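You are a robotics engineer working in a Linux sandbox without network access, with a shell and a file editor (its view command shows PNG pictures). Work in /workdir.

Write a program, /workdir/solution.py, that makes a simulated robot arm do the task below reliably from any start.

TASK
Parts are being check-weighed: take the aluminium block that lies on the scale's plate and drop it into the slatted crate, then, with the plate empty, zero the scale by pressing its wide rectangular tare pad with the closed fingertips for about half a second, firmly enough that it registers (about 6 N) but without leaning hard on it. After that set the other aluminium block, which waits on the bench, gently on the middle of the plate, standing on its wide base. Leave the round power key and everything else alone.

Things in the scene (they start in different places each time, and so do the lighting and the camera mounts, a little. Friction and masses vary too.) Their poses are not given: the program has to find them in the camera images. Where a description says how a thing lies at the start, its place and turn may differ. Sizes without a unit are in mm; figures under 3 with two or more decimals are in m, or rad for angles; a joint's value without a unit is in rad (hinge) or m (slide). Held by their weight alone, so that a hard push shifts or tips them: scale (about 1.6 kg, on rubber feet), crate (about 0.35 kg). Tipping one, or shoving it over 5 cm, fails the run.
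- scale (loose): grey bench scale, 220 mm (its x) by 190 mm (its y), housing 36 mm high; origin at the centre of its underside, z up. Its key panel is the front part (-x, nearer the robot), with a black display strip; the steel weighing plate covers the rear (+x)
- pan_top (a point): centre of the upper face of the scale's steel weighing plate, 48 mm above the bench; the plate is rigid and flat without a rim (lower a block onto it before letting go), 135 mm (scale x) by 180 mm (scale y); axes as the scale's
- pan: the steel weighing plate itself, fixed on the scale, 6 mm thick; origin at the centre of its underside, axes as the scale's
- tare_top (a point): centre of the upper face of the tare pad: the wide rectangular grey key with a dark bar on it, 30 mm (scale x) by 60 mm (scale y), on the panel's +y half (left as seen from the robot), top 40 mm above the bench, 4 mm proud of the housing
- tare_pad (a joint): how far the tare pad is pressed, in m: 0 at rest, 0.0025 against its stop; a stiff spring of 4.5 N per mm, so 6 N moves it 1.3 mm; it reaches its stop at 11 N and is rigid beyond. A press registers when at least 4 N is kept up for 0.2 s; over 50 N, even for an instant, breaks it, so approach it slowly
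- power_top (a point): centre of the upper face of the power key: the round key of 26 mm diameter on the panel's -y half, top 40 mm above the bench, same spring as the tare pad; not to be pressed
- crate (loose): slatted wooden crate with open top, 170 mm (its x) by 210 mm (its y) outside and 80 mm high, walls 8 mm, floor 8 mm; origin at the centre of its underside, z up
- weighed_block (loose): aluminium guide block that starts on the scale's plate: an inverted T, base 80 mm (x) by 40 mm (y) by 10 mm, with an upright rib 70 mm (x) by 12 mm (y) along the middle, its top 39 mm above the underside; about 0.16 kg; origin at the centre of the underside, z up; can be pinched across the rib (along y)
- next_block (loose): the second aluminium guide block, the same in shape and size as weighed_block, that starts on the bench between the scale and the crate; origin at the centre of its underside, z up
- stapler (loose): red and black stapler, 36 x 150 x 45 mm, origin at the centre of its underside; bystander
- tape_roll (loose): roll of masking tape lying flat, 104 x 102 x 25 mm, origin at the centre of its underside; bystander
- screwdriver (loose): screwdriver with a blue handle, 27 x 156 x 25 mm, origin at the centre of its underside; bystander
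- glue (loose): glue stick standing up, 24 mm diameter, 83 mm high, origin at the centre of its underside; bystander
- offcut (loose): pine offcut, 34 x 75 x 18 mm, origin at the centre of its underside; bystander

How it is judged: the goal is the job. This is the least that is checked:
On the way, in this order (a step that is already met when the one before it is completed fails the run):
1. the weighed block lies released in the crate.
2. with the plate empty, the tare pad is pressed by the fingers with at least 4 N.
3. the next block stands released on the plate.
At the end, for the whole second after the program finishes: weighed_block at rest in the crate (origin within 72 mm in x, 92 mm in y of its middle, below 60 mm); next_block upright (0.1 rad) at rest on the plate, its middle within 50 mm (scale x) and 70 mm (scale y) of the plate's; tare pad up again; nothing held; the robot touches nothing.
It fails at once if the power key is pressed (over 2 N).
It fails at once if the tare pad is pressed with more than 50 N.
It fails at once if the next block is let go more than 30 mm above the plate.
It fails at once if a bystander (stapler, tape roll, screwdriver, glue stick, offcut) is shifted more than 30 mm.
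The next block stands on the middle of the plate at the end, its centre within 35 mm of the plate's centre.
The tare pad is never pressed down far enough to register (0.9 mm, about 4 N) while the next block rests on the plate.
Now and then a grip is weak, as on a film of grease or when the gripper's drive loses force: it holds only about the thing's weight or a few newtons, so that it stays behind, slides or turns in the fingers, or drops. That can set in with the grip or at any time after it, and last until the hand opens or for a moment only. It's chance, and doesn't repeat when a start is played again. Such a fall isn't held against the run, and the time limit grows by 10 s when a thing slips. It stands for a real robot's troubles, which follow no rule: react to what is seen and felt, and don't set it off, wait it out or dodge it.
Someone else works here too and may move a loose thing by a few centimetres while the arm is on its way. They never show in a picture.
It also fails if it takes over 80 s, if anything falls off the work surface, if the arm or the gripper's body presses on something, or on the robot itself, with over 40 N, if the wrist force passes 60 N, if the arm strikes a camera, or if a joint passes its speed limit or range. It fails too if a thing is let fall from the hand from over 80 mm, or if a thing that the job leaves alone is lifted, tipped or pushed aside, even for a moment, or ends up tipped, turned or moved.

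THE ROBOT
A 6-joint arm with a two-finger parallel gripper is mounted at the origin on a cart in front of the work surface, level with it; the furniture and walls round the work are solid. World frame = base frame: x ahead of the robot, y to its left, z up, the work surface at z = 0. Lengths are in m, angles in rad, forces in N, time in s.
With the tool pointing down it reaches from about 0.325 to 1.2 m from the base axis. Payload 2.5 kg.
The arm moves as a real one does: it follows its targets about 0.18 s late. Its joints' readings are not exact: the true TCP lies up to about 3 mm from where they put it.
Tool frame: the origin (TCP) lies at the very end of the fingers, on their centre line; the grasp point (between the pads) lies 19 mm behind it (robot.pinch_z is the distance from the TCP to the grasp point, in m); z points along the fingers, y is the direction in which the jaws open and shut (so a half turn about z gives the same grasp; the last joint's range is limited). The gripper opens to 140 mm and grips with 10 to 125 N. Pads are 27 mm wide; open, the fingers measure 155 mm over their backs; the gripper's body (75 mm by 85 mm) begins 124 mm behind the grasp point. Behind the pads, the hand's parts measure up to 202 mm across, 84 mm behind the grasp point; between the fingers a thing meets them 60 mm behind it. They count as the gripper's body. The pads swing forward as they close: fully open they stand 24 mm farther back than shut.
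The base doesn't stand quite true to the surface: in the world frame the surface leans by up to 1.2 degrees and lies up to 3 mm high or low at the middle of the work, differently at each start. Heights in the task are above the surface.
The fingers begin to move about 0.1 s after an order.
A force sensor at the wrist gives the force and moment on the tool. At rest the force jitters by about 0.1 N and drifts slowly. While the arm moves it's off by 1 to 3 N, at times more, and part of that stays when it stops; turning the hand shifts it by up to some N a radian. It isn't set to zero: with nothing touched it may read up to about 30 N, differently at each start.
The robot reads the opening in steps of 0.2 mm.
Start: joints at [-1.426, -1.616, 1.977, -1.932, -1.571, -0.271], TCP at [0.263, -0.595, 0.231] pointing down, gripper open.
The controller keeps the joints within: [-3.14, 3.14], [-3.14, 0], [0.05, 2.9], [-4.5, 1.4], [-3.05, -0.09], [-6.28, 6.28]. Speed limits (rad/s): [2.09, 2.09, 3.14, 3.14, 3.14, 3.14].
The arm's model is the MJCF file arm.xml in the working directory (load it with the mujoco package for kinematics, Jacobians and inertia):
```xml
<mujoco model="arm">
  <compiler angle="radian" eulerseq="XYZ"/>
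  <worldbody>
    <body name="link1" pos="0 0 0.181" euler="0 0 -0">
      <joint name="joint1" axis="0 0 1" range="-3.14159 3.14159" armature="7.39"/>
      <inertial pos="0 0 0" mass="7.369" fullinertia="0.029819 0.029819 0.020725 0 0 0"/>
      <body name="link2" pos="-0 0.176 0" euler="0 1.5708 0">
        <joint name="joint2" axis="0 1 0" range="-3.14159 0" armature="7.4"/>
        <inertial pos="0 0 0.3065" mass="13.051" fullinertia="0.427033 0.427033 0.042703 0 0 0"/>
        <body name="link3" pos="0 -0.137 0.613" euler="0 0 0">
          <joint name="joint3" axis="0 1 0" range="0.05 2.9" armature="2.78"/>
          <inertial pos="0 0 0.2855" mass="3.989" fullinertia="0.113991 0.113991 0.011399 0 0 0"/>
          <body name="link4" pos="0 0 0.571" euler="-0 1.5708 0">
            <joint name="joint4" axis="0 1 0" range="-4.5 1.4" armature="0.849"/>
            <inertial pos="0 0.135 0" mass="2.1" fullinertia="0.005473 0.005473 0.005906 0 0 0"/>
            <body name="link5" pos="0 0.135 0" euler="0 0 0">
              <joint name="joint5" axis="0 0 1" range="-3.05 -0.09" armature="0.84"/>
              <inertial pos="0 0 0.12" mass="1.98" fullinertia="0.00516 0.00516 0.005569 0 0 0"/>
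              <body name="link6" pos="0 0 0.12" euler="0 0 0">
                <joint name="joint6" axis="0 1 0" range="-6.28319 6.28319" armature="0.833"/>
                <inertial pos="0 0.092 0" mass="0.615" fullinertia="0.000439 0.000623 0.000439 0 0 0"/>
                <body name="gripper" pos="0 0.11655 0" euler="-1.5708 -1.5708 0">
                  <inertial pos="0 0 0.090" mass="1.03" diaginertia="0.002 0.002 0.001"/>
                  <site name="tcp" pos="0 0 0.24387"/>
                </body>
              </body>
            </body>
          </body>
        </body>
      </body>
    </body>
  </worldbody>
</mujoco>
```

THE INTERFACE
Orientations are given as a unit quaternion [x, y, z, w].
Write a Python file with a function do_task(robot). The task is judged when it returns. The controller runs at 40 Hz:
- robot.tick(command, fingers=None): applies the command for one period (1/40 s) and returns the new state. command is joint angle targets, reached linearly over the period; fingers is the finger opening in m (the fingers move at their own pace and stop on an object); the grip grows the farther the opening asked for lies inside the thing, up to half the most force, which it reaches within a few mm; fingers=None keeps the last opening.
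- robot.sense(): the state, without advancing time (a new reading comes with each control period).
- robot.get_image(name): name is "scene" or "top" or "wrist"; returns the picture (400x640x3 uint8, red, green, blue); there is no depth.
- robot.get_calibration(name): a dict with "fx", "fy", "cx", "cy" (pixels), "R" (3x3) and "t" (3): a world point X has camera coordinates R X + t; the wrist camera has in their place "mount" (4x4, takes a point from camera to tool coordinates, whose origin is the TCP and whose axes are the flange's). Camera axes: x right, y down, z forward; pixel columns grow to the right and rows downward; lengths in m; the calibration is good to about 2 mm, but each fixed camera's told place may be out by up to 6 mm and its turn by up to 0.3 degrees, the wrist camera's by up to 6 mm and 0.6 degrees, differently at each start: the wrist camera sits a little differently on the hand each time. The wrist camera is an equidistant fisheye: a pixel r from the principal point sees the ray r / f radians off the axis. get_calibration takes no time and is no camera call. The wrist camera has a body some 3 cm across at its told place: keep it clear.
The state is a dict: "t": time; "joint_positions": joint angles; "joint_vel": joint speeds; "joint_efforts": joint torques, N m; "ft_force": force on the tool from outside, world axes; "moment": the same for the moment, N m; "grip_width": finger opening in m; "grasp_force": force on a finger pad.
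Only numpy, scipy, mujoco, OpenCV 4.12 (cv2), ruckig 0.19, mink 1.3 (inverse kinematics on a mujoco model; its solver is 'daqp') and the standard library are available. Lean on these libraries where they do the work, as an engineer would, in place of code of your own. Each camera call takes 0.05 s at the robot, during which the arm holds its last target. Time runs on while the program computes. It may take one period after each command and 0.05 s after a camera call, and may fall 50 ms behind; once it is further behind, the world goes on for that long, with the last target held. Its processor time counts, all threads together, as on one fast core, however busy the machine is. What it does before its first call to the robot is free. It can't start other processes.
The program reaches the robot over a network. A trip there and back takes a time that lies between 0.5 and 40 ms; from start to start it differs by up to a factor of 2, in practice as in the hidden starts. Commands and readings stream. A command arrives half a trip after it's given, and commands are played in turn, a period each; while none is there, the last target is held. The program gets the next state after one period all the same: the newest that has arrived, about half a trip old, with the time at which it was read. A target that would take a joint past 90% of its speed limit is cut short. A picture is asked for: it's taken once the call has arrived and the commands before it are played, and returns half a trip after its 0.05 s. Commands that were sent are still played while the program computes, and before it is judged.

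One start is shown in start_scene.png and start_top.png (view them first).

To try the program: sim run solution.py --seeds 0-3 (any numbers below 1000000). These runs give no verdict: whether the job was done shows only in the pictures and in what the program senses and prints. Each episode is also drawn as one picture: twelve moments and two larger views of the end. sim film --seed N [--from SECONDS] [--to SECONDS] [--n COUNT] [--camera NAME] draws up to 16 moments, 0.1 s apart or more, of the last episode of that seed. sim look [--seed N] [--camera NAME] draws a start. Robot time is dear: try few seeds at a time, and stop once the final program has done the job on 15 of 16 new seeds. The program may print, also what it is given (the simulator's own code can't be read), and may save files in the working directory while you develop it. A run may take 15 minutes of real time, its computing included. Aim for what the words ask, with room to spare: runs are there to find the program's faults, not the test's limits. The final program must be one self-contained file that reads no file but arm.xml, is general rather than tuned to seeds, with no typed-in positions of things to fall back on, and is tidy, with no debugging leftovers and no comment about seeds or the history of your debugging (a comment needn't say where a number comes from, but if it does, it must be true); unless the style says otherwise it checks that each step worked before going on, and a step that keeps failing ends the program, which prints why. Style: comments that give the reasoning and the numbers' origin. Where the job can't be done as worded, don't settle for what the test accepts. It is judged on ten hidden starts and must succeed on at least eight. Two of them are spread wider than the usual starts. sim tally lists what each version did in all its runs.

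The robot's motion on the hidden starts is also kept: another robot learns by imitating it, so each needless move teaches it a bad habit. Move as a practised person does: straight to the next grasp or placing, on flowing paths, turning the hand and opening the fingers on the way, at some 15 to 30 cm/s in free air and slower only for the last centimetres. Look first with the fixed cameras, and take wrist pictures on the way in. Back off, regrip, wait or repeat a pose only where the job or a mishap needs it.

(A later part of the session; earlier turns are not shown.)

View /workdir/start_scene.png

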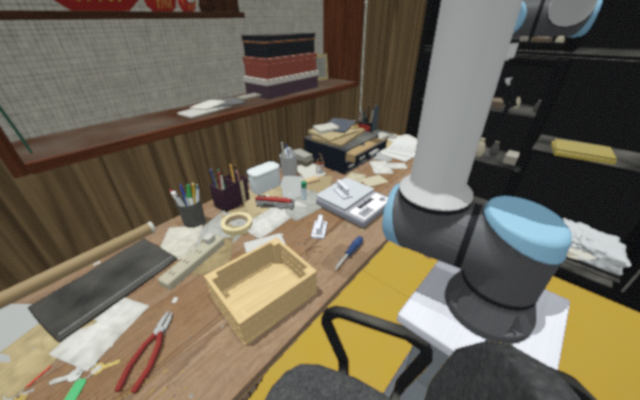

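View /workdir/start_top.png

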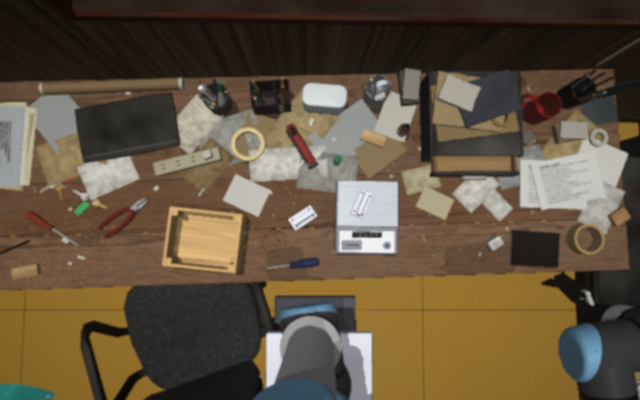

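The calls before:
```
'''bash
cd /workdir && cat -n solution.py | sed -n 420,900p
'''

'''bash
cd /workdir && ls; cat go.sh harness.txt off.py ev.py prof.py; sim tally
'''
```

```text
   420	        weight = weight / max(free @ weight, (0.35 if shape is SCALE else 0.6) * weight.sum())
   421	        return (np.c_[push, np.cross(point - pose[:3, 3], push)], offsets[2:-2][best[1]] + 0.25 * between,
   422	                strength[best] * free, weight)
   423	
   424	    def fit(self, shape, pose, spread, reaches=(5, 3, 2, 2)):
   425	        """(score from 0 to 1, pose) after pulling the model onto the edges by robust Gauss-Newton steps.
   426	
   427	        spread is how far the pose may be out: three shifts and three turns, along the world's axes.
   428	        """
   429	        prior, moved = np.diag(1 / np.square(spread)), np.zeros(6)
   430	        for reach in reaches:
   431	            jacobian, miss, strength, weight = self.match(shape, pose, reach)
   432	            step = np.zeros(6)
   433	            for _ in range(3):
   434	                trusted = jacobian.T * strength ** 2 / (1 + ((miss - jacobian @ step) / (0.3 * reach)) ** 2) ** 2
   435	                step = np.linalg.solve(prior + trusted @ jacobian, trusted @ miss - prior @ moved)
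   436	            moved += step
   437	            pose = frame(pose[:3, 3] + step[:3], turn(step[3:]) @ pose[:3, :3])
   438	        score = (strength * np.exp(-0.5 * (miss - jacobian @ step) ** 2)) @ weight
   439	        if shape is BLOCK:  # outlines on the cluttered bench can mimic a block, but seldom its lack of colour
   440	            colours = self.sample(self.image, self.project(apply(pose, 0.7 * BLOCK_SKIN))[None])[0]
   441	            score *= min(greyness(colours).mean() / 0.9, 1) ** 2
   442	        return score, pose
   443	
   444	    def find(self, shape, pose, reach, turns, cell, count, spread):
   445	        """The fits of the search's likeliest poses."""
   446	        return [self.fit(shape, guess, spread) for guess in self.search(shape, pose, reach, turns, cell, count)]
   447	
   448	
   449	def greyness(colours):
   450	    """Above 0.9 for aluminium in any light; 0.7 at most for the woods."""
   451	    return (colours.min(-1) + 5.0) / (colours.max(-1) + 5.0)
   452	
   453	
   454	def best_of(fits):
   455	    return max(fits, key=lambda fit: fit[0], default=(0, None))
   456	
   457	
   458	def true_mount(image, lens):
   459	    """The wrist camera's place on the hand, corrected so that the open fingertips lie where they are seen."""
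   460	    told = lens["mount"]
   461	    pivot = frame(told[:3, 3])
   462	    # Twice the stated errors (6 mm, 0.6 degrees), which can shift the fingertips by 13 pixels.
   463	    score, seen = View(image, lens, told).fit(finger_shape(told[:3, 3]), pivot, (0.012,) * 3 + (0.02,) * 3, (14, 10, 6, 3, 2, 2))
   464	    return pivot @ inverse(seen) @ told if score > 0.4 else told
   465	
   466	
   467	def bystanders(view, bench):
   468	    """(pose, box) of the bystanders that stand higher than the fingertips go, told by their colours."""
   469	    cell, found = 0.003, []
   470	    for channel, ratio, height in ((0, 1.8, 45), (1, 1.22, 83), (2, 1.25, 25)):  # stapler, glue's cap, screwdriver
   471	        grid = np.concatenate(np.meshgrid(np.arange(0.3, 0.85, cell), np.arange(-0.45, 0.45, cell), [height / 1000], indexing="ij"), -1)
   472	        colours = view.sample(view.image, view.project(apply(bench, grid))) + 3.0
   473	        mask = np.uint8(colours[..., channel] > ratio * np.delete(colours, channel, -1).max(-1))
   474	        for outline in cv2.findContours(mask, cv2.RETR_EXTERNAL, cv2.CHAIN_APPROX_SIMPLE)[0]:
   475	            if cv2.contourArea(outline) >= 10:
   476	                (column, row), size, angle = cv2.minAreaRect(outline)
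   477	                y, x = np.multiply(size, 500 * cell) + 6  # blur pales the colour at the rim
   478	                pose = bench @ frame((0.3 + row * cell, -0.45 + column * cell, 0), turn(-np.radians(angle) * Z))
   479	                found.append((pose, box((-x, x), (-y, y), (0, height))))
   480	    return found
   481	
   482	
   483	# ---------------------------------------------------------------------------------------------- planning
   484	
   485	class Space:
   486	    """Where the hand may go: short of the chair, within the arm's reach and clear of the obstacles."""
   487	
   488	    def __init__(self, joint1_limit, obstacles):
   489	        """obstacles are (pose, box, margin to keep from it)."""
   490	        self.left = np.array([-np.sin(joint1_limit), np.cos(joint1_limit), 0])
   491	        self.axes = np.float32([pose[:3, :3].T for pose, _, _ in obstacles]).transpose(1, 0, 2)
   492	        centres = np.float32([apply(pose, solid[0]) for pose, solid, _ in obstacles])
   493	        self.centres = (self.axes * centres).sum(-1)[..., None]
   494	        self.halves = np.float32([solid[1] + margin for _, solid, margin in obstacles]).T[..., None]
   495	
   496	    def slack(self, poses):
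   497	        """How much further left these hand poses could be shifted before joint 1 is at its limit."""
   498	        return SIDESTEP - (poses[..., :3, 3] - WRIST * poses[..., :3, 2]) @ self.left
   499	
   500	    @staticmethod
   501	    def forearm_end(poses):
   502	        """The two ends of joint 4's housing, and its distance ahead of the base axis (lengths from arm.xml)."""
   503	        wrist = poses[..., :3, 3] - WRIST * poses[..., :3, 2]
   504	        radius = np.maximum(np.hypot(wrist[..., 0], wrist[..., 1]), SIDESTEP)
   505	        joint1 = (np.arctan2(wrist[..., 1], wrist[..., 0]) - np.arcsin(SIDESTEP / radius))[..., None]
   506	        ahead, side = np.cos(joint1) * X + np.sin(joint1) * Y, np.cos(joint1) * Y - np.sin(joint1) * X
   507	        end = wrist + 0.12 * unit(np.cross(side, poses[..., :3, 2]))
   508	        return np.stack([end, end - 0.17 * side], -2), (end * ahead).sum(-1)
   509	
   510	    def strain(self, poses):
   511	        """The cost of holding the hand so: leaning is avoided, and 25 mm of slack is welcome. Infinite
   512	        past the chair, past the greatest lean, or with the elbow folded beyond about 2.7 rad."""
   513	        lean, slack = np.arccos(np.clip(-poses[..., 2, 2], -1, 1)), self.slack(poses)
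   514	        ends, ahead = self.forearm_end(poses)
   515	        possible = (slack >= 0) & (lean <= MAX_LEAN) & (ahead > 0.2) & (np.hypot(ahead, ends[..., 0, 2] - 0.181) > 0.27)
   516	        under = np.maximum(-poses[..., 2, 0] - 0.05, 0)  # a camera under the hand sees things too flat
   517	        return np.where(possible, lean + 2 * np.maximum(lean - 1, 0) + 12 * np.maximum(0.025 - slack, 0) + 1.5 * under, np.inf)
   518	
   519	    def distance(self, points):
   520	        local = (self.axes.reshape(-1, 3) @ np.float32(points).reshape(-1, 3).T).reshape(self.axes.shape[:2] + (-1,))
   521	        return (abs(local - self.centres) - self.halves).max(0).min(0).reshape(points.shape[:-1])
   522	
   523	    def clearance(self, poses, points):
   524	        """The least distance from the obstacles of the hand's points and of joint 4's housing (65 mm radius)."""
   525	        hand = self.distance(points @ poses[..., :3, :3].swapaxes(-1, -2) + poses[..., None, :3, 3])
   526	        return np.minimum(hand.min(-1), self.distance(self.forearm_end(poses)[0]).min(-1) - 0.065)
   527	
   528	    def choose(self, poses, costs, points_of, keep=None):
   529	        """Index of the best of the candidate poses, or None. points_of(index) gives the hand's points.
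   530	
   531	        Margins may be cut into by 4 mm, at a price. The earlier choice, keep, is favoured so that new
   532	        pictures don't make the hand dither.
   533	        """
   534	        costs = costs + self.strain(poses)
   535	        if keep is not None:
   536	            costs[keep] -= 0.25
   537	        best, least = None, np.inf
   538	        for k in np.argsort(costs)[:600]:  # more would take too long, and be too awkward to want
   539	            if costs[k] >= least:
   540	                break
   541	            cut = max(-self.clearance(poses[k], points_of(k)), 0)
   542	            if cut < 0.004 and costs[k] + 250 * cut < least:
   543	                best, least = k, costs[k] + 250 * cut
   544	        return best
   545	
   546	    def crossing(self, start, goal):
   547	        """Coordinates from start to goal. The lean swings round with the spin, which keeps a held block
   548	        level, unless that leaves the reach; a straight blend never does."""
   549	        straight = np.linspace(start, goal, 13)
   550	        ends = (straight[[0, -1], 3] + 1j * straight[[0, -1], 4]) * np.exp(-1j * straight[[0, -1], 5])
   551	        lean = np.linspace(*ends, 13) * np.exp(1j * straight[:, 5])
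   552	        swung = np.c_[straight[:, :3], lean.real, lean.imag, straight[:, 5]]
   553	        return swung if np.isfinite(self.strain(pose_of(swung[1:-1]))).all() else straight
   554	
   555	    def route(self, start, goal, points):
   556	        """(distances, coordinates) along the lowest rounded arc from start to goal that keeps 20 mm clear.
   557	
   558	        It leaves by at least rise and arrives over at least 65 mm, if possible halfway between the vertical
   559	        and the tool's axis, which keeps the goal in the camera's sight.
   560	        """
   561	        ends = np.array([start, goal])
   562	        at_ends = self.clearance(pose_of(ends), points)
   563	        lowest = ends[:, 2] + (0.04 * (at_ends[0] < 0.02), 0.065)
   564	        options = []
   565	        for level, slant in itertools.product(lowest.min() + 0.02 * np.arange(10), (1, 0)):
   566	            corners = ends.copy()
   567	            corners[:, 2] = np.maximum(lowest, level)
   568	            backwards = -ends[:, 3:5] / (1 + np.sqrt(1 - (ends[:, 3:5] ** 2).sum(1, keepdims=True)))
   569	            corners[:, :2] += slant * backwards * (corners - ends)[:, 2:3]
   570	            distances, path, across_leg = rounded(start, self.crossing(*corners), goal)
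   571	            # Near its ends the arc can't be clearer than they are.
   572	            wanted = np.minimum(0.02, np.minimum(at_ends[0] + 0.5 * across_leg, at_ends[1] + 0.5 * (across_leg[-1] - across_leg)))
   573	            spare = (self.clearance(pose_of(path[::3]), points) - wanted[::3]).min()
   574	            options.append((spare, (distances, path)))
   575	            if spare > -0.003:
   576	                break
   577	        return best_of(options)[1]
   578	
   579	
   580	def stride(path):
   581	    """Lengths of a path's steps. A radian counts as 0.2 m, so a pure turn runs at 1.4 rad/s at most."""
   582	    poses = pose_of(path)
   583	    return np.hypot(np.linalg.norm(np.diff(path[:, :3], axis=0), axis=1), 0.2 * angle_between(poses[1:], poses[:-1])) + 1e-9
   584	
   585	
   586	def rounded(start, crossing, goal):
   587	    """(distances, coordinates, distances along the middle leg) of a three-legged path with blurred corners."""
   588	    fine = np.vstack([start, crossing, goal])
   589	    distances = np.r_[0, np.cumsum(stride(fine))]
   590	    fine = np.c_[fine, np.clip(distances, distances[1], distances[-2]) - distances[1]]
   591	    even = np.linspace(0, distances[-1], int(distances[-1] / 0.005) + 2)
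   592	    path = np.stack([np.interp(even, distances, column) for column in fine.T], 1)
   593	    # A blur of 25 mm; mirroring the path through its ends keeps them and their directions.
   594	    path = gaussian_filter1d(np.pad(path, ((20, 20), (0, 0)), "reflect", reflect_type="odd"), 5, axis=0)[20:-20]
   595	    return np.r_[0, np.cumsum(stride(path[:, :6]))], path[:, :6], path[:, 6]
   596	
   597	
   598	# ------------------------------------------------------------------------------------------------ moving
   599	
   600	class Ramp:
   601	    """A jerk-limited online trajectory in some coordinates, starting from zero."""
   602	
   603	    def __init__(self, speeds, acceleration, jerk):
   604	        """acceleration and jerk are given per unit of speed limit."""
   605	        self.generator = ruckig.Ruckig(len(speeds), PERIOD / 2)
   606	        self.input, self.output = ruckig.InputParameter(len(speeds)), ruckig.OutputParameter(len(speeds))
   607	        self.input.max_velocity = speeds
   608	        self.input.max_acceleration, self.input.max_jerk = np.multiply(speeds, acceleration), np.multiply(speeds, jerk)
   609	        self.position, self.done = np.zeros(len(speeds)), False
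   610	
   611	    def step(self, target, half_periods=2):
   612	        self.input.target_position = target
   613	        for _ in range(half_periods):
   614	            self.done = self.generator.update(self.input, self.output) == ruckig.Result.Finished
   615	            self.output.pass_to_input(self.input)
   616	            if self.done:
   617	                break
   618	        self.position = np.array(self.output.new_position)
   619	
   620	
   621	class Arm:
   622	    """The robot, commanded in hand coordinates."""
   623	
   624	    def __init__(self, robot):
   625	        self.model = mujoco.MjModel.from_xml_path("arm.xml")
   626	        self.solver, self.reader = mink.Configuration(self.model), mink.Configuration(self.model)
   627	        self.task = mink.FrameTask("tcp", "site", position_cost=1.0, orientation_cost=0.2)
   628	        self.robot, self.state = robot, robot.sense()
   629	        self.solver.update(self.state["joint_positions"])
   630	        self.target = coordinates_of(self.tcp(), 0)
   631	        self.opening, self.velocity = self.state["grip_width"], np.zeros(3)
   632	        self.forces = [self.state["ft_force"]]
   633	
   634	        # The base's lean shows in the torques that hold the resting arm, which are linear in gravity.
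   635	        self.up = -unit(np.linalg.lstsq(np.array([self.holding_torques(g) for g in (X, Y, Z)]).T,
   636	                                        self.state["joint_efforts"], rcond=None)[0])
   637	        # Slow sweeps of joint 1 met the chair at -0.22 - 2.0 up_x + 0.5 up_y, give or take 0.01 rad.
   638	        self.joint1_limit = -0.22 - 2.0 * self.up[0] + 0.5 * self.up[1] - 0.03
   639	        self.model.jnt_range[0, 1] = self.joint1_limit
   640	        self.limits = [mink.ConfigurationLimit(self.model)]
   641	
   642	        self.lens = robot.get_calibration("wrist")
   643	        self.mount = true_mount(robot.get_image("wrist"), self.lens)
   644	
   645	    def holding_torques(self, gravity):
   646	        self.model.opt.gravity[:] = gravity
   647	        self.reader.update(self.state["joint_positions"])
   648	        mujoco.mj_forward(self.model, self.reader.data)
   649	        return self.reader.data.qfrc_bias.copy()
   650	
   651	    def tcp(self, joints=None):
   652	        """The hand's measured pose."""
   653	        self.reader.update(self.state["joint_positions"] if joints is None else joints)
   654	        return self.reader.get_transform_frame_to_world("tcp", "site").as_matrix()
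   655	
   656	    def command(self, target):
< truncated lines 238-262 >
...after["t"] - before["t"], 1e-6), 1)
   682	        tcp = self.tcp(after["joint_positions"] + back * (before["joint_positions"] - after["joint_positions"]))
   683	        view = View(image, self.lens, tcp @ self.mount)
   684	        view.hide(tcp, finger_boxes(after["grip_width"]) + [box((-18, 18), (-60, 60), (-190, -148))])
   685	        return view, tcp
   686	
   687	
   688	# --------------------------------------------------------------------------------------------------- job
   689	
   690	SPEED, CLOSE_SPEED, CREEP = 0.28, 0.14, 0.010  # in free air, over the last 7 cm, and feeling for contact
   691	LOOKS = (0.8, 0.33, 0.16, 0.075)
   692	HOVER = 0.006       # the creep begins this far above the expected contact, twice what sight gets wrong
   693	FULL_SQUEEZE, LIGHT_SQUEEZE = 0.01, 0.0007
   694	RELEASE = 0.025     # how far the fingers open to let go
   695	SURE = 0.35         # fit score from which a thing counts as seen
   696	PRESS, PAD_STIFFNESS, ARM_STIFFNESS = 6.0, 4500.0, 33000.0
   697	
   698	
   699	class Thing:
   700	    """A loose thing's latest known pose, or None while it is held."""
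   701	
   702	    def __init__(self, name, shape, pose):
   703	        self.name, self.shape, self.pose = name, shape, pose
   704	        self.height = 0.0    # of what it stands on, or None if it may lie anyhow
   705	        self.seen_at = -np.inf  # when the wrist camera last saw it
   706	        self.lost = False    # it has left the hand unseen, somewhere near pose
   707	
   708	
   709	class Job:
   710	    def __init__(self, robot):
   711	        self.arm = Arm(robot)
   712	        # The bench is square to gravity. Its height is the nominal one until the wrist has seen the scale.
   713	        up = self.arm.up
   714	        self.bench = frame(0.55 * up[0] * Z, turn(np.cross(Z, up)))
   715	        self.load, self.held, self.width = None, None, 0.0  # the block in the hand, its pose there, the jaws' gap
   716	        self.unfelt = 0       # periods for which the pads have felt nothing
   717	        self.cleared = False  # the weighed block has been seen in the crate
   718	        self.survey(robot)
   719	
   720	    # ---- knowing where things are
   721	
   722	    def standing(self, position, rotation=np.eye(3), height=0.0):
   723	        """The pose of a thing that is turned so, and stands this high over the bench at position's x and y."""
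   724	        x, y, _ = apply(inverse(self.bench), position)
   725	        return self.bench @ frame((x, y, height), rotation)
   726	
   727	    def levelled(self, pose, height):
   728	        return self.standing(pose[:3, 3], turn(np.arctan2(pose[1, 0], pose[0, 0]) * Z), height)
   729	
   730	    def survey(self, robot):
   731	        """Find everything in the top picture, to about 15 mm."""
   732	        lens = robot.get_calibration("top")
   733	        view = View(robot.get_image("top"), lens, inverse(frame(lens["t"], lens["R"])))
   734	        flat = (0.02, 0.02, 1e-4, 1e-4, 1e-4, 0.2)
   735	        middle, half_turn = self.standing(0.58 * X), np.arange(-np.pi / 2, np.pi / 2, 0.1)
   736	
   737	        def thing(name, shape, fits, least):
   738	            score, pose = best_of(fits)
   739	            if score < least:
   740	                raise Mishap(f"the {name} isn't in the top picture")
   741	            return Thing(name, shape, pose)
   742	
   743	        # The search covers the bench's depth and the whole width that the hand can reach.
   744	        self.scale = thing("scale", SCALE, view.find(SCALE, middle, (0.24, 0.5), half_turn[6:-6], 0.006, 2, flat), 0.3)
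   745	        self.crate = thing("crate", CRATE, view.find(CRATE, middle, (0.24, 0.5), half_turn, 0.006, 2, flat), 0.25)
   746	        # Blocks are a mere 27 pixels long here: any best guess will do until the wrist camera has looked.
   747	        plate = view.within(cv2.erode(view.cover(self.scale.pose, [PLATE]), np.ones((5, 5))))
   748	        fits = plate.find(BLOCK, self.scale.pose @ frame(PLATE_TOP), (0.05, 0.07), half_turn[::2], 0.002, 4, flat)
   749	        self.weighed = thing("weighed block", BLOCK, fits, 0)
   750	        self.weighed.height = PLATE_TOP[2]
   751	        self.next = thing("next block", BLOCK, self.scan_bench(view, 0.0025, flat), 0)
   752	        self.bystanders = bystanders(view, self.bench)
   753	
   754	    def scan_bench(self, view, cell, spread):
   755	        """Fits of an upright block anywhere on the bench between the scale and the crate."""
   756	        others = ((self.scale.pose, HOUSING), (self.crate.pose, CRATE_OUTSIDE))
   757	        view = view.within(1 - np.maximum(*(view.cover(pose, [solid]) for pose, solid in others)))
   758	        right, left = sorted(pose[1, 3] for pose, _ in others)
   759	        fits = []
   760	        # In six tiles, since a search takes the whole of its area to be seen from the same side.
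   761	        for x, y in zip(*table((0.45, 0.58, 0.71), right + (left - right) * np.array([0.25, 0.75]))):
   762	            fits += view.find(BLOCK, self.standing((x, y, 0)), (0.07, (left - right) / 4),
   763	                              np.arange(16) * np.pi / 16, cell, 2, spread)
   764	        return [fit for fit in fits if not any(over(pose, solid, fit[1][:3, 3], 0.01) for pose, solid in others)]
   765	
   766	    def track(self, view, thing, thorough):
   767	        """Update a thing's pose from a wrist picture."""
   768	        shape, pose = thing.shape, thing.pose
   769	        if thing.height is not None:
   770	            pose = self.levelled(pose, thing.height)
   771	        in_sight = view.shows(shape, pose)
   772	        if in_sight < (0.25 if shape is SCALE else 0.4):
   773	            return
   774	        # The scale is large enough to show its height, and so the bench's. The blocks' heights follow.
   775	        spread = (0.01, 0.01, 0.001 if shape is BLOCK else 0.003, 0.002, 0.002, 0.2)
   776	        fits = [view.fit(shape, pose, spread)]
   777	        if fits[0][0] < (0.6 if thorough else 0.5):  # it may have been moved by a few centimetres
   778	            if shape is BLOCK:
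   779	                fits += view.find(shape, pose, 0.05, np.arange(-9, 9) * np.pi / 18, 0.002, 2, spread)
   780	            else:
   781	                fits += view.find(shape, pose, 0.06, np.arange(-4, 5) * 0.08, 0.004, 1, spread)
   782	        if best_of(fits)[0] < SURE and thing is self.next and thing.seen_at < 0:
   783	            fits += self.scan_bench(view, 0.002, spread)
   784	        score, found = best_of(fits)
   785	        # A sighting that repeats the last one needs less proof, and adds nothing if it is only a glimpse.
   786	        stayed = thing.seen_at > 0 and np.linalg.norm((found - pose)[:3, 3]) < 0.006 and angle_between(found, pose) < 0.06
   787	        if score >= (SURE - 0.07 if stayed else SURE if shape is BLOCK else SURE + 0.1):
   788	            thing.seen_at = self.arm.state["t"]
   789	            if in_sight > 0.5 or not stayed:
   790	                thing.pose = found
   791	                if shape is SCALE:
   792	                    self.bench = self.bench @ frame(apply(inverse(self.bench), found[:3, 3]) * Z)
   793	
   794	    def watch(self, target):
   795	        """Take a wrist picture and bring the target and its surroundings up to date."""
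   796	        view, tcp = self.arm.look()
   797	        if self.load:
   798	            view.hide(tcp @ self.held, [BASE, RIB])
   799	        for thing in (self.scale, self.crate, self.weighed, self.next):
   800	            near = thing.pose is not None and not thing.lost and np.linalg.norm(thing.pose[:3, 3] - tcp[:3, 3]) < 0.35
   801	            if near and (thing is target or thing is not self.weighed):
   802	                self.track(view, thing, thing is target)
   803	
   804	    def recover(self, block):
   805	        """Find a block that isn't where it should be, however it has come to lie."""
   806	        self.arm.opening = max(self.arm.opening, 0.06)  # so that the fingers hide little
   807	        self.arm.hold(0.3)                              # time for it to come to rest
   808	        for distance in (None, 0.1, 0.17):
   809	            if distance:
   810	                self.travel(functools.partial(self.aim_look, block.pose[:3, 3], distance), None)
   811	                self.arm.hold(0.2)
   812	            view, _ = self.arm.look()
   813	            if block is self.weighed and self.crate_holds_metal(view):
   814	                block.lost, self.cleared = False, True
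   815	                return
   816	            view.hide((self.next if block is self.weighed else self.weighed).pose, [BASE, RIB])
   817	            spread, fits = (0.01, 0.01, 0.003, 0.1, 0.1, 0.2), []
   818	            for rest in RESTS:
   819	                # A toppled block shows fewer edges, so that false fits of it score about 0.13 higher.
   820	                turns, doubt = (18, 0) if rest is RESTS[0] else (36, 0.13)
   821	                for height in self.supports(block.pose[:3, 3], 0.08):
   822	                    guess = self.standing(block.pose[:3, 3], rest, height - (BLOCK_SKIN @ rest[2]).min())
   823	                    found = view.find(BLOCK, guess, 0.1, np.arange(turns) * np.pi / 18, 0.002, 3, spread)
   824	                    fits += [(score - doubt, pose) for score, pose in found]
   825	                if best_of(fits)[0] > 0.55:
   826	                    break
   827	            if best_of(fits)[0] < SURE and block is self.next:
   828	                fits += self.scan_bench(view, 0.002, spread)
   829	            score, pose = best_of(fits)
   830	            if score >= (SURE if distance else SURE + 0.1):  # a better view is to be had, if in doubt
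   831	                block.pose, block.height, block.lost, block.seen_at = pose, None, False, self.arm.state["t"]
   832	                return
   833	        raise Mishap(f"the {block.name} is nowhere to be seen")
   834	
   835	    def supports(self, position, margin):
   836	        """The heights of the surfaces at a place, or within margin of it."""
   837	        solids = ((self.crate, CRATE_FLOOR), (self.scale, HOUSING), (self.scale, PLATE))
   838	        return [0.0] + [solid[0][2] + solid[1][2] for thing, solid in solids if over(thing.pose, solid, position, margin)]
   839	
   840	    def crate_holds_metal(self, view):
   841	        """Grey amid the pine shows that the block is in the crate, whichever way it has fallen."""
   842	        inside = view.cover(self.crate.pose, [box((-72, 72), (-92, 92), (8, 40))])
   843	        mouth = view.cover(self.crate.pose, [box((-72, 72), (-92, 92), (80, 80))])
   844	        colours = view.image[(inside & mouth & view.free) > 0]
   845	        # The fingers are grey too, but darker. The whole block covers some 4000 pixels from this close.
   846	        return ((greyness(colours) > 0.85) & (colours[:, 2] > 60)).sum() > 400
   847	
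   848	    def off_centre(self, block):
   849	        """How far a block stands from the plate's middle; infinite unless it is upright on the plate."""
   850	        on_plate = inverse(self.scale.pose @ frame(PLATE_TOP)) @ block.pose
   851	        return np.linalg.norm(on_plate[:2, 3]) if on_plate[2, 2] > 0.99 and abs(on_plate[2, 3]) < 0.008 else np.inf
   852	
   853	    # ---- choosing hand poses
   854	
   855	    def space(self):
   856	        # Margins: 2 mm from what the fingertips must come close to, more from what is known less well.
   857	        obstacles = [(self.bench, solid, 0.002) for solid in FURNITURE]
   858	        obstacles += [(self.scale.pose, solid, 0.002) for solid in (HOUSING, PLATE)] + [(self.scale.pose, POWER_KEY, 0.01)]
   859	        obstacles += [(self.crate.pose, wall, 0.01) for wall in CRATE_WALLS] + [(self.crate.pose, CRATE_FLOOR, 0.002)]
   860	        obstacles += [(pose, solid, 0.012) for pose, solid in self.bystanders]
   861	        obstacles += [(block.pose, solid, 0.002) for block in (self.weighed, self.next)
   862	                      if block.pose is not None and not block.lost for solid in (BASE, RIB)]
   863	        return Space(self.arm.joint1_limit, obstacles)
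   864	
   865	    def turning(self, poses):
   866	        """The cost of turning the hand from how it is held now; less on a long way, where it takes no time."""
   867	        way = np.linalg.norm(poses[:, :3, 3] - self.arm.target[:3], axis=1)
   868	        return 0.14 * angle_between(poses, pose_of(self.arm.target)) / np.maximum(way, 0.3)
   869	
   870	    def choose_grasp(self, space, block, pose, keep=None):
   871	        """Index into GRASPS for the block lying at pose, with its next stop in mind."""
   872	        poses = pose @ GRASPS.pose
   873	        costs = GRASPS.cost + self.turning(poses) + np.where((GRASPS.skew != 0) & (pose[2, 2] < 0.99), np.inf, 0)
   874	        needed = apply(self.scale.pose, PLATE_TOP) @ space.left - SIDESTEP  # the reach that leaning must add there
   875	        if needed > 0 or (block is self.weighed and self.crate.pose[:3, 3] @ space.left > SIDESTEP):
   876	            # The hand will soon lean left with the camera on top, so it had best head that way already.
   877	            costs += 0.3 * np.arccos(np.clip(unit(poses[:, :3, 0] * (1, 1, 0)) @ space.left, -1, 1))
   878	        if block is self.next:
   879	            # The block must land level, so the hand has to take it with the lean it needs at the plate.
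   880	            costs += np.where(self.serves_plate(space), 15 * np.maximum(needed + 0.02 - GRASPS.reach, 0), 6)
   881	        # The open fingers are checked as far forward as they will swing in closing.
   882	        swing = setback(GRASPS.opening) - setback(GRASPS.width)
   883	        return space.choose(poses, costs, lambda k: hand_points(GRASPS.opening[k]) + swing[k] * Z * (pose[2, 2] < 0.99), keep)
   884	
   885	    def serves_plate(self, space):
   886	        """Which grasps can stand the block within 20 mm of the plate's middle."""
   887	        needed = apply(self.scale.pose, PLATE_TOP) @ space.left - SIDESTEP
   888	        return (GRASPS.reach > needed - 0.02) & (abs(GRASPS.pitch) < MAX_LEAN)
   889	
   890	    def aim_grasp(self, block, keep):
   891	        k = self.choose_grasp(self.space(), block, block.pose, keep)
   892	        if k is None:
   893	            block.lost = block.seen_at < 0  # then the top picture may be to blame
   894	            raise Mishap(f"no grasp on the {block.name} is within reach")
   895	        return k, block.pose @ GRASPS.pose[k], GRASPS.opening[k]
   896	
   897	    def aim(self, poses, costs, keep, where, opening=None):
   898	        """The best of these poses, for fingers at this opening or else holding a block and letting it go."""
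   899	        points = hand_points(self.width + RELEASE if opening is None else opening, self.held)
   900	        k = self.space().choose(poses, costs + self.turning(poses), lambda _: points, keep)
```

```text
arm.xml
ba.py
ba2.py
calib_looks.py
coarse.pkl
d
dev.py
ev.py
fine.pkl
fine2.pkl
fp.py
go.sh
harness.txt
looks
looks.pkl
m.png
m2.png
o.txt
off.py
pics
probe0.py
probe1.py
probe2.py
prof.py
solution.py
start_scene.png
start_top.png
t1.py
t2.py
t3.py
t4.py
t5.py
tk.py
vis.py
vw.py
x1.txt
z.py
z2.py
#!/bin/bash
# usage: go.sh [extra harness file] -- seeds
extra=$1; shift
cat solution.py harness.txt $extra > dev.py
for s in "$@"; do rm -f d/last.pkl; sim run dev.py --seeds $s | grep -v "^1 run"; [ -f d/last.pkl ] && mv d/last.pkl d/r$s.pkl; done

# ---- development harness
import pickle, time
np.set_printoptions(precision=3,suppress=True,linewidth=200)
LOG={'ticks':[],'pics':[],'ev':[],'views':[]}
class Spy:
    def __init__(s,r): s.r=r; s.pinch_z=r.pinch_z
    def sense(s): return s.r.sense()
    def get_calibration(s,n): c=s.r.get_calibration(n); LOG['cal_'+n]=c; return c
    def get_image(s,n):
        a=s.r.sense(); im=s.r.get_image(n); LOG['pics'].append((n,im,a,s.r.sense(),len(LOG['ticks']))); return im
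    def tick(s,q,f=None):
        f=FAULT(s,f); st=s.r.tick(q,f); LOG['ticks'].append((np.array(q),f,st)); return st
def FAULT(s,f): return f
def ev(j,*a): LOG['ev'].append(f"{j.arm.state['t']:.2f} "+' '.join(map(str,a)))
def pp(p): return f"{(p[:3,3]*1000).round(1)} yaw {np.degrees(np.arctan2(p[1,0],p[0,0])):.0f} tilt {np.degrees(np.arccos(min(1,abs(p[2,2])))):.0f}"
_fit=View.fit; SC=[]
def fit(s,*a,**k):
    r=_fit(s,*a,**k); SC.append(round(r[0].item(),2)); return r
View.fit=fit
def wrap(name,after):
    f=getattr(Job,name)
    def g(j,*a,**k):
        t=time.process_time(); n=len(SC); r=f(j,*a,**k); after(j,a,r,time.process_time()-t,SC[n:]); return r
    setattr(Job,name,g)
wrap('track',lambda j,a,r,t,sc: sc and ev(j,'   track',a[1].name,sc[:6],max(sc),pp(a[1].pose),f'{t*1000:.0f}ms'))
def aw(j,a,r,t,sc):
    LOG['views'].append((len(LOG['pics'])-1,[(x.name,x.pose) for x in (j.scale,j.crate,j.weighed,j.next)],j.held)); ev(j,' watch',a[0].name,f'{t*1000:.0f}ms','tcp',pp(j.arm.tcp()))
wrap('watch',aw)
wrap('travel',lambda j,a,r,t,sc: ev(j,'ARRIVED',r,pp(pose_of(j.arm.target)),'slack',round(j.space().slack(pose_of(j.arm.target))*1000)))
wrap('pick',lambda j,a,r,t,sc: ev(j,'PICKED',j.arm.state['grip_width'],j.arm.state['grasp_force']))
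wrap('recover',lambda j,a,r,t,sc: ev(j,'RECOVERED',sorted(sc)[::-1][:8],pp(a[0].pose),f'{t*1000:.0f}ms'))
_td=Job.touch_down
def td(j,d):
    z=j.arm.target[2]-HOVER; r=_td(j,d); ev(j,'TOUCH mm above expected',round((j.arm.tcp()[2,3]-z)*1000,1)); LOG.setdefault('touch',[]).append((len(LOG['ticks']),r)); return r
Job.touch_down=td
_route=Space.route
def route(s,*a):
    t=time.process_time(); r=_route(s,*a); LOG['ev'].append(f"      route L={r[0][-1]:.2f} top={r[1][:,2].max():.3f} {1000*(time.process_time()-t):.0f}ms"); return r
Space.route=route
_init=Job.__init__
def init(j,r):
    _init(j,r); r.job=j; LOG['mount']=j.arm.mount; LOG['up']=j.arm.up
    ev(j,'up',np.degrees(j.arm.up[:2]),'limit',round(j.arm.joint1_limit,3),'tipshift',(j.arm.lens['mount']@inverse(j.arm.mount))[:3,3]*1000,SC[0])
    for x in (j.scale,j.crate,j.weighed,j.next): ev(j,'top',x.name,pp(x.pose))
    LOG['init']=[x.pose for x in (j.scale,j.crate,j.weighed,j.next)]
Job.__init__=init
_do=do_task
def AFTER(spy): pass
def do_task(robot):
    spy=Spy(robot)
    try:
        _do(spy); AFTER(spy)
    finally:
        pickle.dump(LOG,open('/workdir/d/last.pkl','wb'))
def _cm(j,a,r,t,sc):
    v=a[0]; m=v.cover(j.crate.pose,[box((-72,72),(-92,92),(8,40))])&v.cover(j.crate.pose,[box((-72,72),(-92,92),(80,80))])&v.free; c=v.image[m>0]
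    ev(j,'METAL',((greyness(c)>.85)&(c[:,2]>60)).sum())
wrap('crate_holds_metal',_cm)
"""offline: survey + planning on the look pictures with a kinematic stand-in robot (no wrist vision)"""
import pickle,time,sys,numpy as np,cv2
import solution as S
from solution import *
np.set_printoptions(precision=3,suppress=True,linewidth=200)
L=pickle.load(open('looks.pkl','rb')); D0=pickle.load(open('d/s1799220825.434.pkl','rb'))
class Fake:
    def __init__(s,k): s.k=k; s.st=dict(D0['s']); s.Q=[]; s.job=None
    def sense(s): return s.st
    def get_calibration(s,n): return L[s.k][1] if n=='top' else D0[n][1]
    def get_image(s,n): return L[s.k][0] if n=='top' else D0[n][0]
    def tick(s,q,f):
        s.Q.append(np.array(q)); j=s.job
        s.st=dict(s.st,t=s.st['t']+.025,joint_positions=np.array(q),grip_width=j.width if j.load else f); return s.st
def desc(p): return f"lean {np.degrees(np.arccos(-p[2,2])):2.0f} hd {np.degrees(np.arctan2(p[1,0],p[0,0])):4.0f}"
def run(k,mod=None):
    r=Fake(k); t=time.process_time(); j=Job(r); r.job=j; ts=time.process_time()-t
    if mod: mod(j)
    j.watch=lambda t:None; out=[]; tm=[]
    def go(aim,**kw):
        t=time.process_time(); c,p=aim(None); t1=time.process_time(); aim(c); tm.append((t1-t,time.process_time()-t1))
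        j.travel(aim,None,**kw); return c,p
    def pick(b):
        c,p=go(functools.partial(j.aim_grasp,b)); lay=b.pose
        j.load,j.held,j.width,b.pose=b,GRASPS.held[c],GRASPS.width[c],None; j.arm.opening=j.width-.01
        out.append(f"[w{j.width*1000:.0f} sk{np.degrees(GRASPS.skew[c]):3.0f} {desc(p)} sl{j.space().slack(p)*1000:4.0f}]"); return lay
    try:
        pick(j.weighed); c,p=go(j.aim_crate); b=p@j.held; out.append(f"crate {desc(p)} tip{np.degrees(np.arccos(min(1,b[2,2]))):3.0f} z{(apply(b,BLOCK_SKIN)[:,2].min()-j.crate.pose[2,3]-.008)*1000:3.0f}"); j.let_go()
        j.arm.opening=0; c,p=go(j.aim_pad); out.append('pad '+desc(p))
        lay=pick(j.next)
        try: j.aim_plate(None)
        except Mishap:
            out.append('PARK'); ch=j.aim_bench(lay,None); j.travel(lambda _:ch,None); j.let_go(); j.next.pose=frame(-HOVER*Z)@j.next.pose; pick(j.next)
        c,p=go(j.aim_plate); j.let_go(); out.append(f"plate {desc(p)} off{j.off_centre(j.next)*1000:3.0f}")
    except Mishap as e: out.append('FAIL '+str(e))
    Q=np.array(r.Q+[r.Q[-1]]*2) if r.Q else np.zeros((2,6))
    print(k,f"{ts:.2f} t={r.st['t']:.1f}",*out,'q1 %.3f'%(Q[:,0].max()-j.arm.joint1_limit),'v %.2f'%(abs(np.diff(Q,axis=0))*40/[2.09,2.09,3.14,3.14,3.14,3.14]).max(),'ms',(np.max(tm,0)*1000).round() if tm else '')
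    return j
if __name__=='__main__':
    ims=[]
    for k in range(48):
        r=Fake(k); j=Job(r); im,c=L[k]; v=View(im,c,inverse(frame(c['t'],c['R']))); o=im[...,::-1].copy()
        for p,b in j.bystanders+[(j.weighed.pose,BASE),(j.next.pose,BASE)]:
            cv2.polylines(o,[cv2.convexHull(np.int32(v.project(apply(p,b[0]+CORNERS*(b[1]+.003)))))],True,(0,255,0))
        ims.append(o[110:310,140:500]); run(k)
    cv2.imwrite('m.png',np.vstack([np.hstack(ims[i:i+5]) for i in range(0,45,5)]))
import pickle,sys
d=pickle.load(open(f'd/r{sys.argv[1]}.pkl','rb')); print('\n'.join(d['ev']))
import pickle,sys,numpy as np,cv2
from z import fk
rows=[]
for seed in sys.argv[1:]:
    d=pickle.load(open(f'd/r{seed}.pkl','rb')); S=[x[2] for x in d['ticks']]
    t=np.array([s['t'] for s in S]); P=np.array([fk(s['joint_positions'])[:3,3] for s in S])
    v=np.array([np.linalg.norm(fk(s['joint_positions']+1e-3*s['joint_vel'])[:3,3]-p)*1e3 for s,p in zip(S,P)])
    F=np.array([s['ft_force'][2] for s in S]); F-=np.median(F); W=np.array([s['grip_width'] for s in S])
    im=np.full((300,1900,3),255,np.uint8); x=t*55
    for k in range(4): cv2.line(im,(0,280-k*80),(1400,280-k*80),(220,220,220))
    for k in range(26): cv2.line(im,(k*55,0),(k*55,300),(235,235,235))
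    for y,c in ((v*800,(255,0,0)),(P[:,2]*800,(0,160,0)),(F*8,(0,0,255)),(W*800,(150,150,150))): cv2.polylines(im,[np.int32(np.c_[x,280-y])],False,c,1,cv2.LINE_AA)
    cv2.polylines(im,[np.int32(np.c_[1620-P[:,1]*550,290-P[:,2]*550])],False,(0,0,0),1,cv2.LINE_AA)
    cv2.polylines(im,[np.int32(np.c_[1620-P[:,1]*550,260-P[:,0]*350])],False,(200,0,200),1,cv2.LINE_AA)
    cv2.putText(im,seed,(5,20),0,.6,(0,0,0)); rows.append(im)
    for n,z in d.get('touch',[]):
        f=np.array([s['ft_force'][2]-z[2] for s in S[n-25:n+40]]); print(seed,'before',np.round([f[:22].min(),f[:22].max()],1),'peak',f.max().round(1),'t>4N',(f>4).sum()/40,'after',f[24:56:2].round(1))
cv2.imwrite('m2.png',np.vstack(rows))
version 1, probe0.py: 2 runs, on seeds 0-1; peak wrist force 0 N, highest fall 0 mm, largest shift of a thing to be left alone 0 mm
version 2, probe1.py: 3 runs, on seeds 0,8,20; peak wrist force 7 N, highest fall 0 mm, largest shift of a thing to be left alone 0 mm
version 3, probe2.py: 1 runs, on seeds 0; peak wrist force 2 N, highest fall 0 mm, largest shift of a thing to be left alone 0 mm
version 4, probe2.py: 4 runs, on seeds 1,3,8,20; peak wrist force 2 N, highest fall 0 mm, largest shift of a thing to be left alone 0 mm
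version 5, dev.py: 2 runs, on seeds 0,3; peak wrist force 67 N, highest fall 10 mm, largest shift of a thing to be left alone 223 mm
version 6, dev.py: 1 runs, on seeds 0; peak wrist force 17 N, highest fall 10 mm, largest shift of a thing to be left alone 0 mm
version 7, dev.py: 2 runs, on seeds 0,5; peak wrist force 34 N, highest fall 11 mm, largest shift of a thing to be left alone 0 mm
version 8, dev.py: 4 runs, on seeds 8,14,20,22; peak wrist force 22 N, highest fall 10 mm, largest shift of a thing to be left alone 0 mm
version 9, dev.py: 4 runs, on seeds 1,6,9,39; peak wrist force 30 N, highest fall 12 mm, largest shift of a thing to be left alone 0 mm
The program as it stands hasn't run.
```

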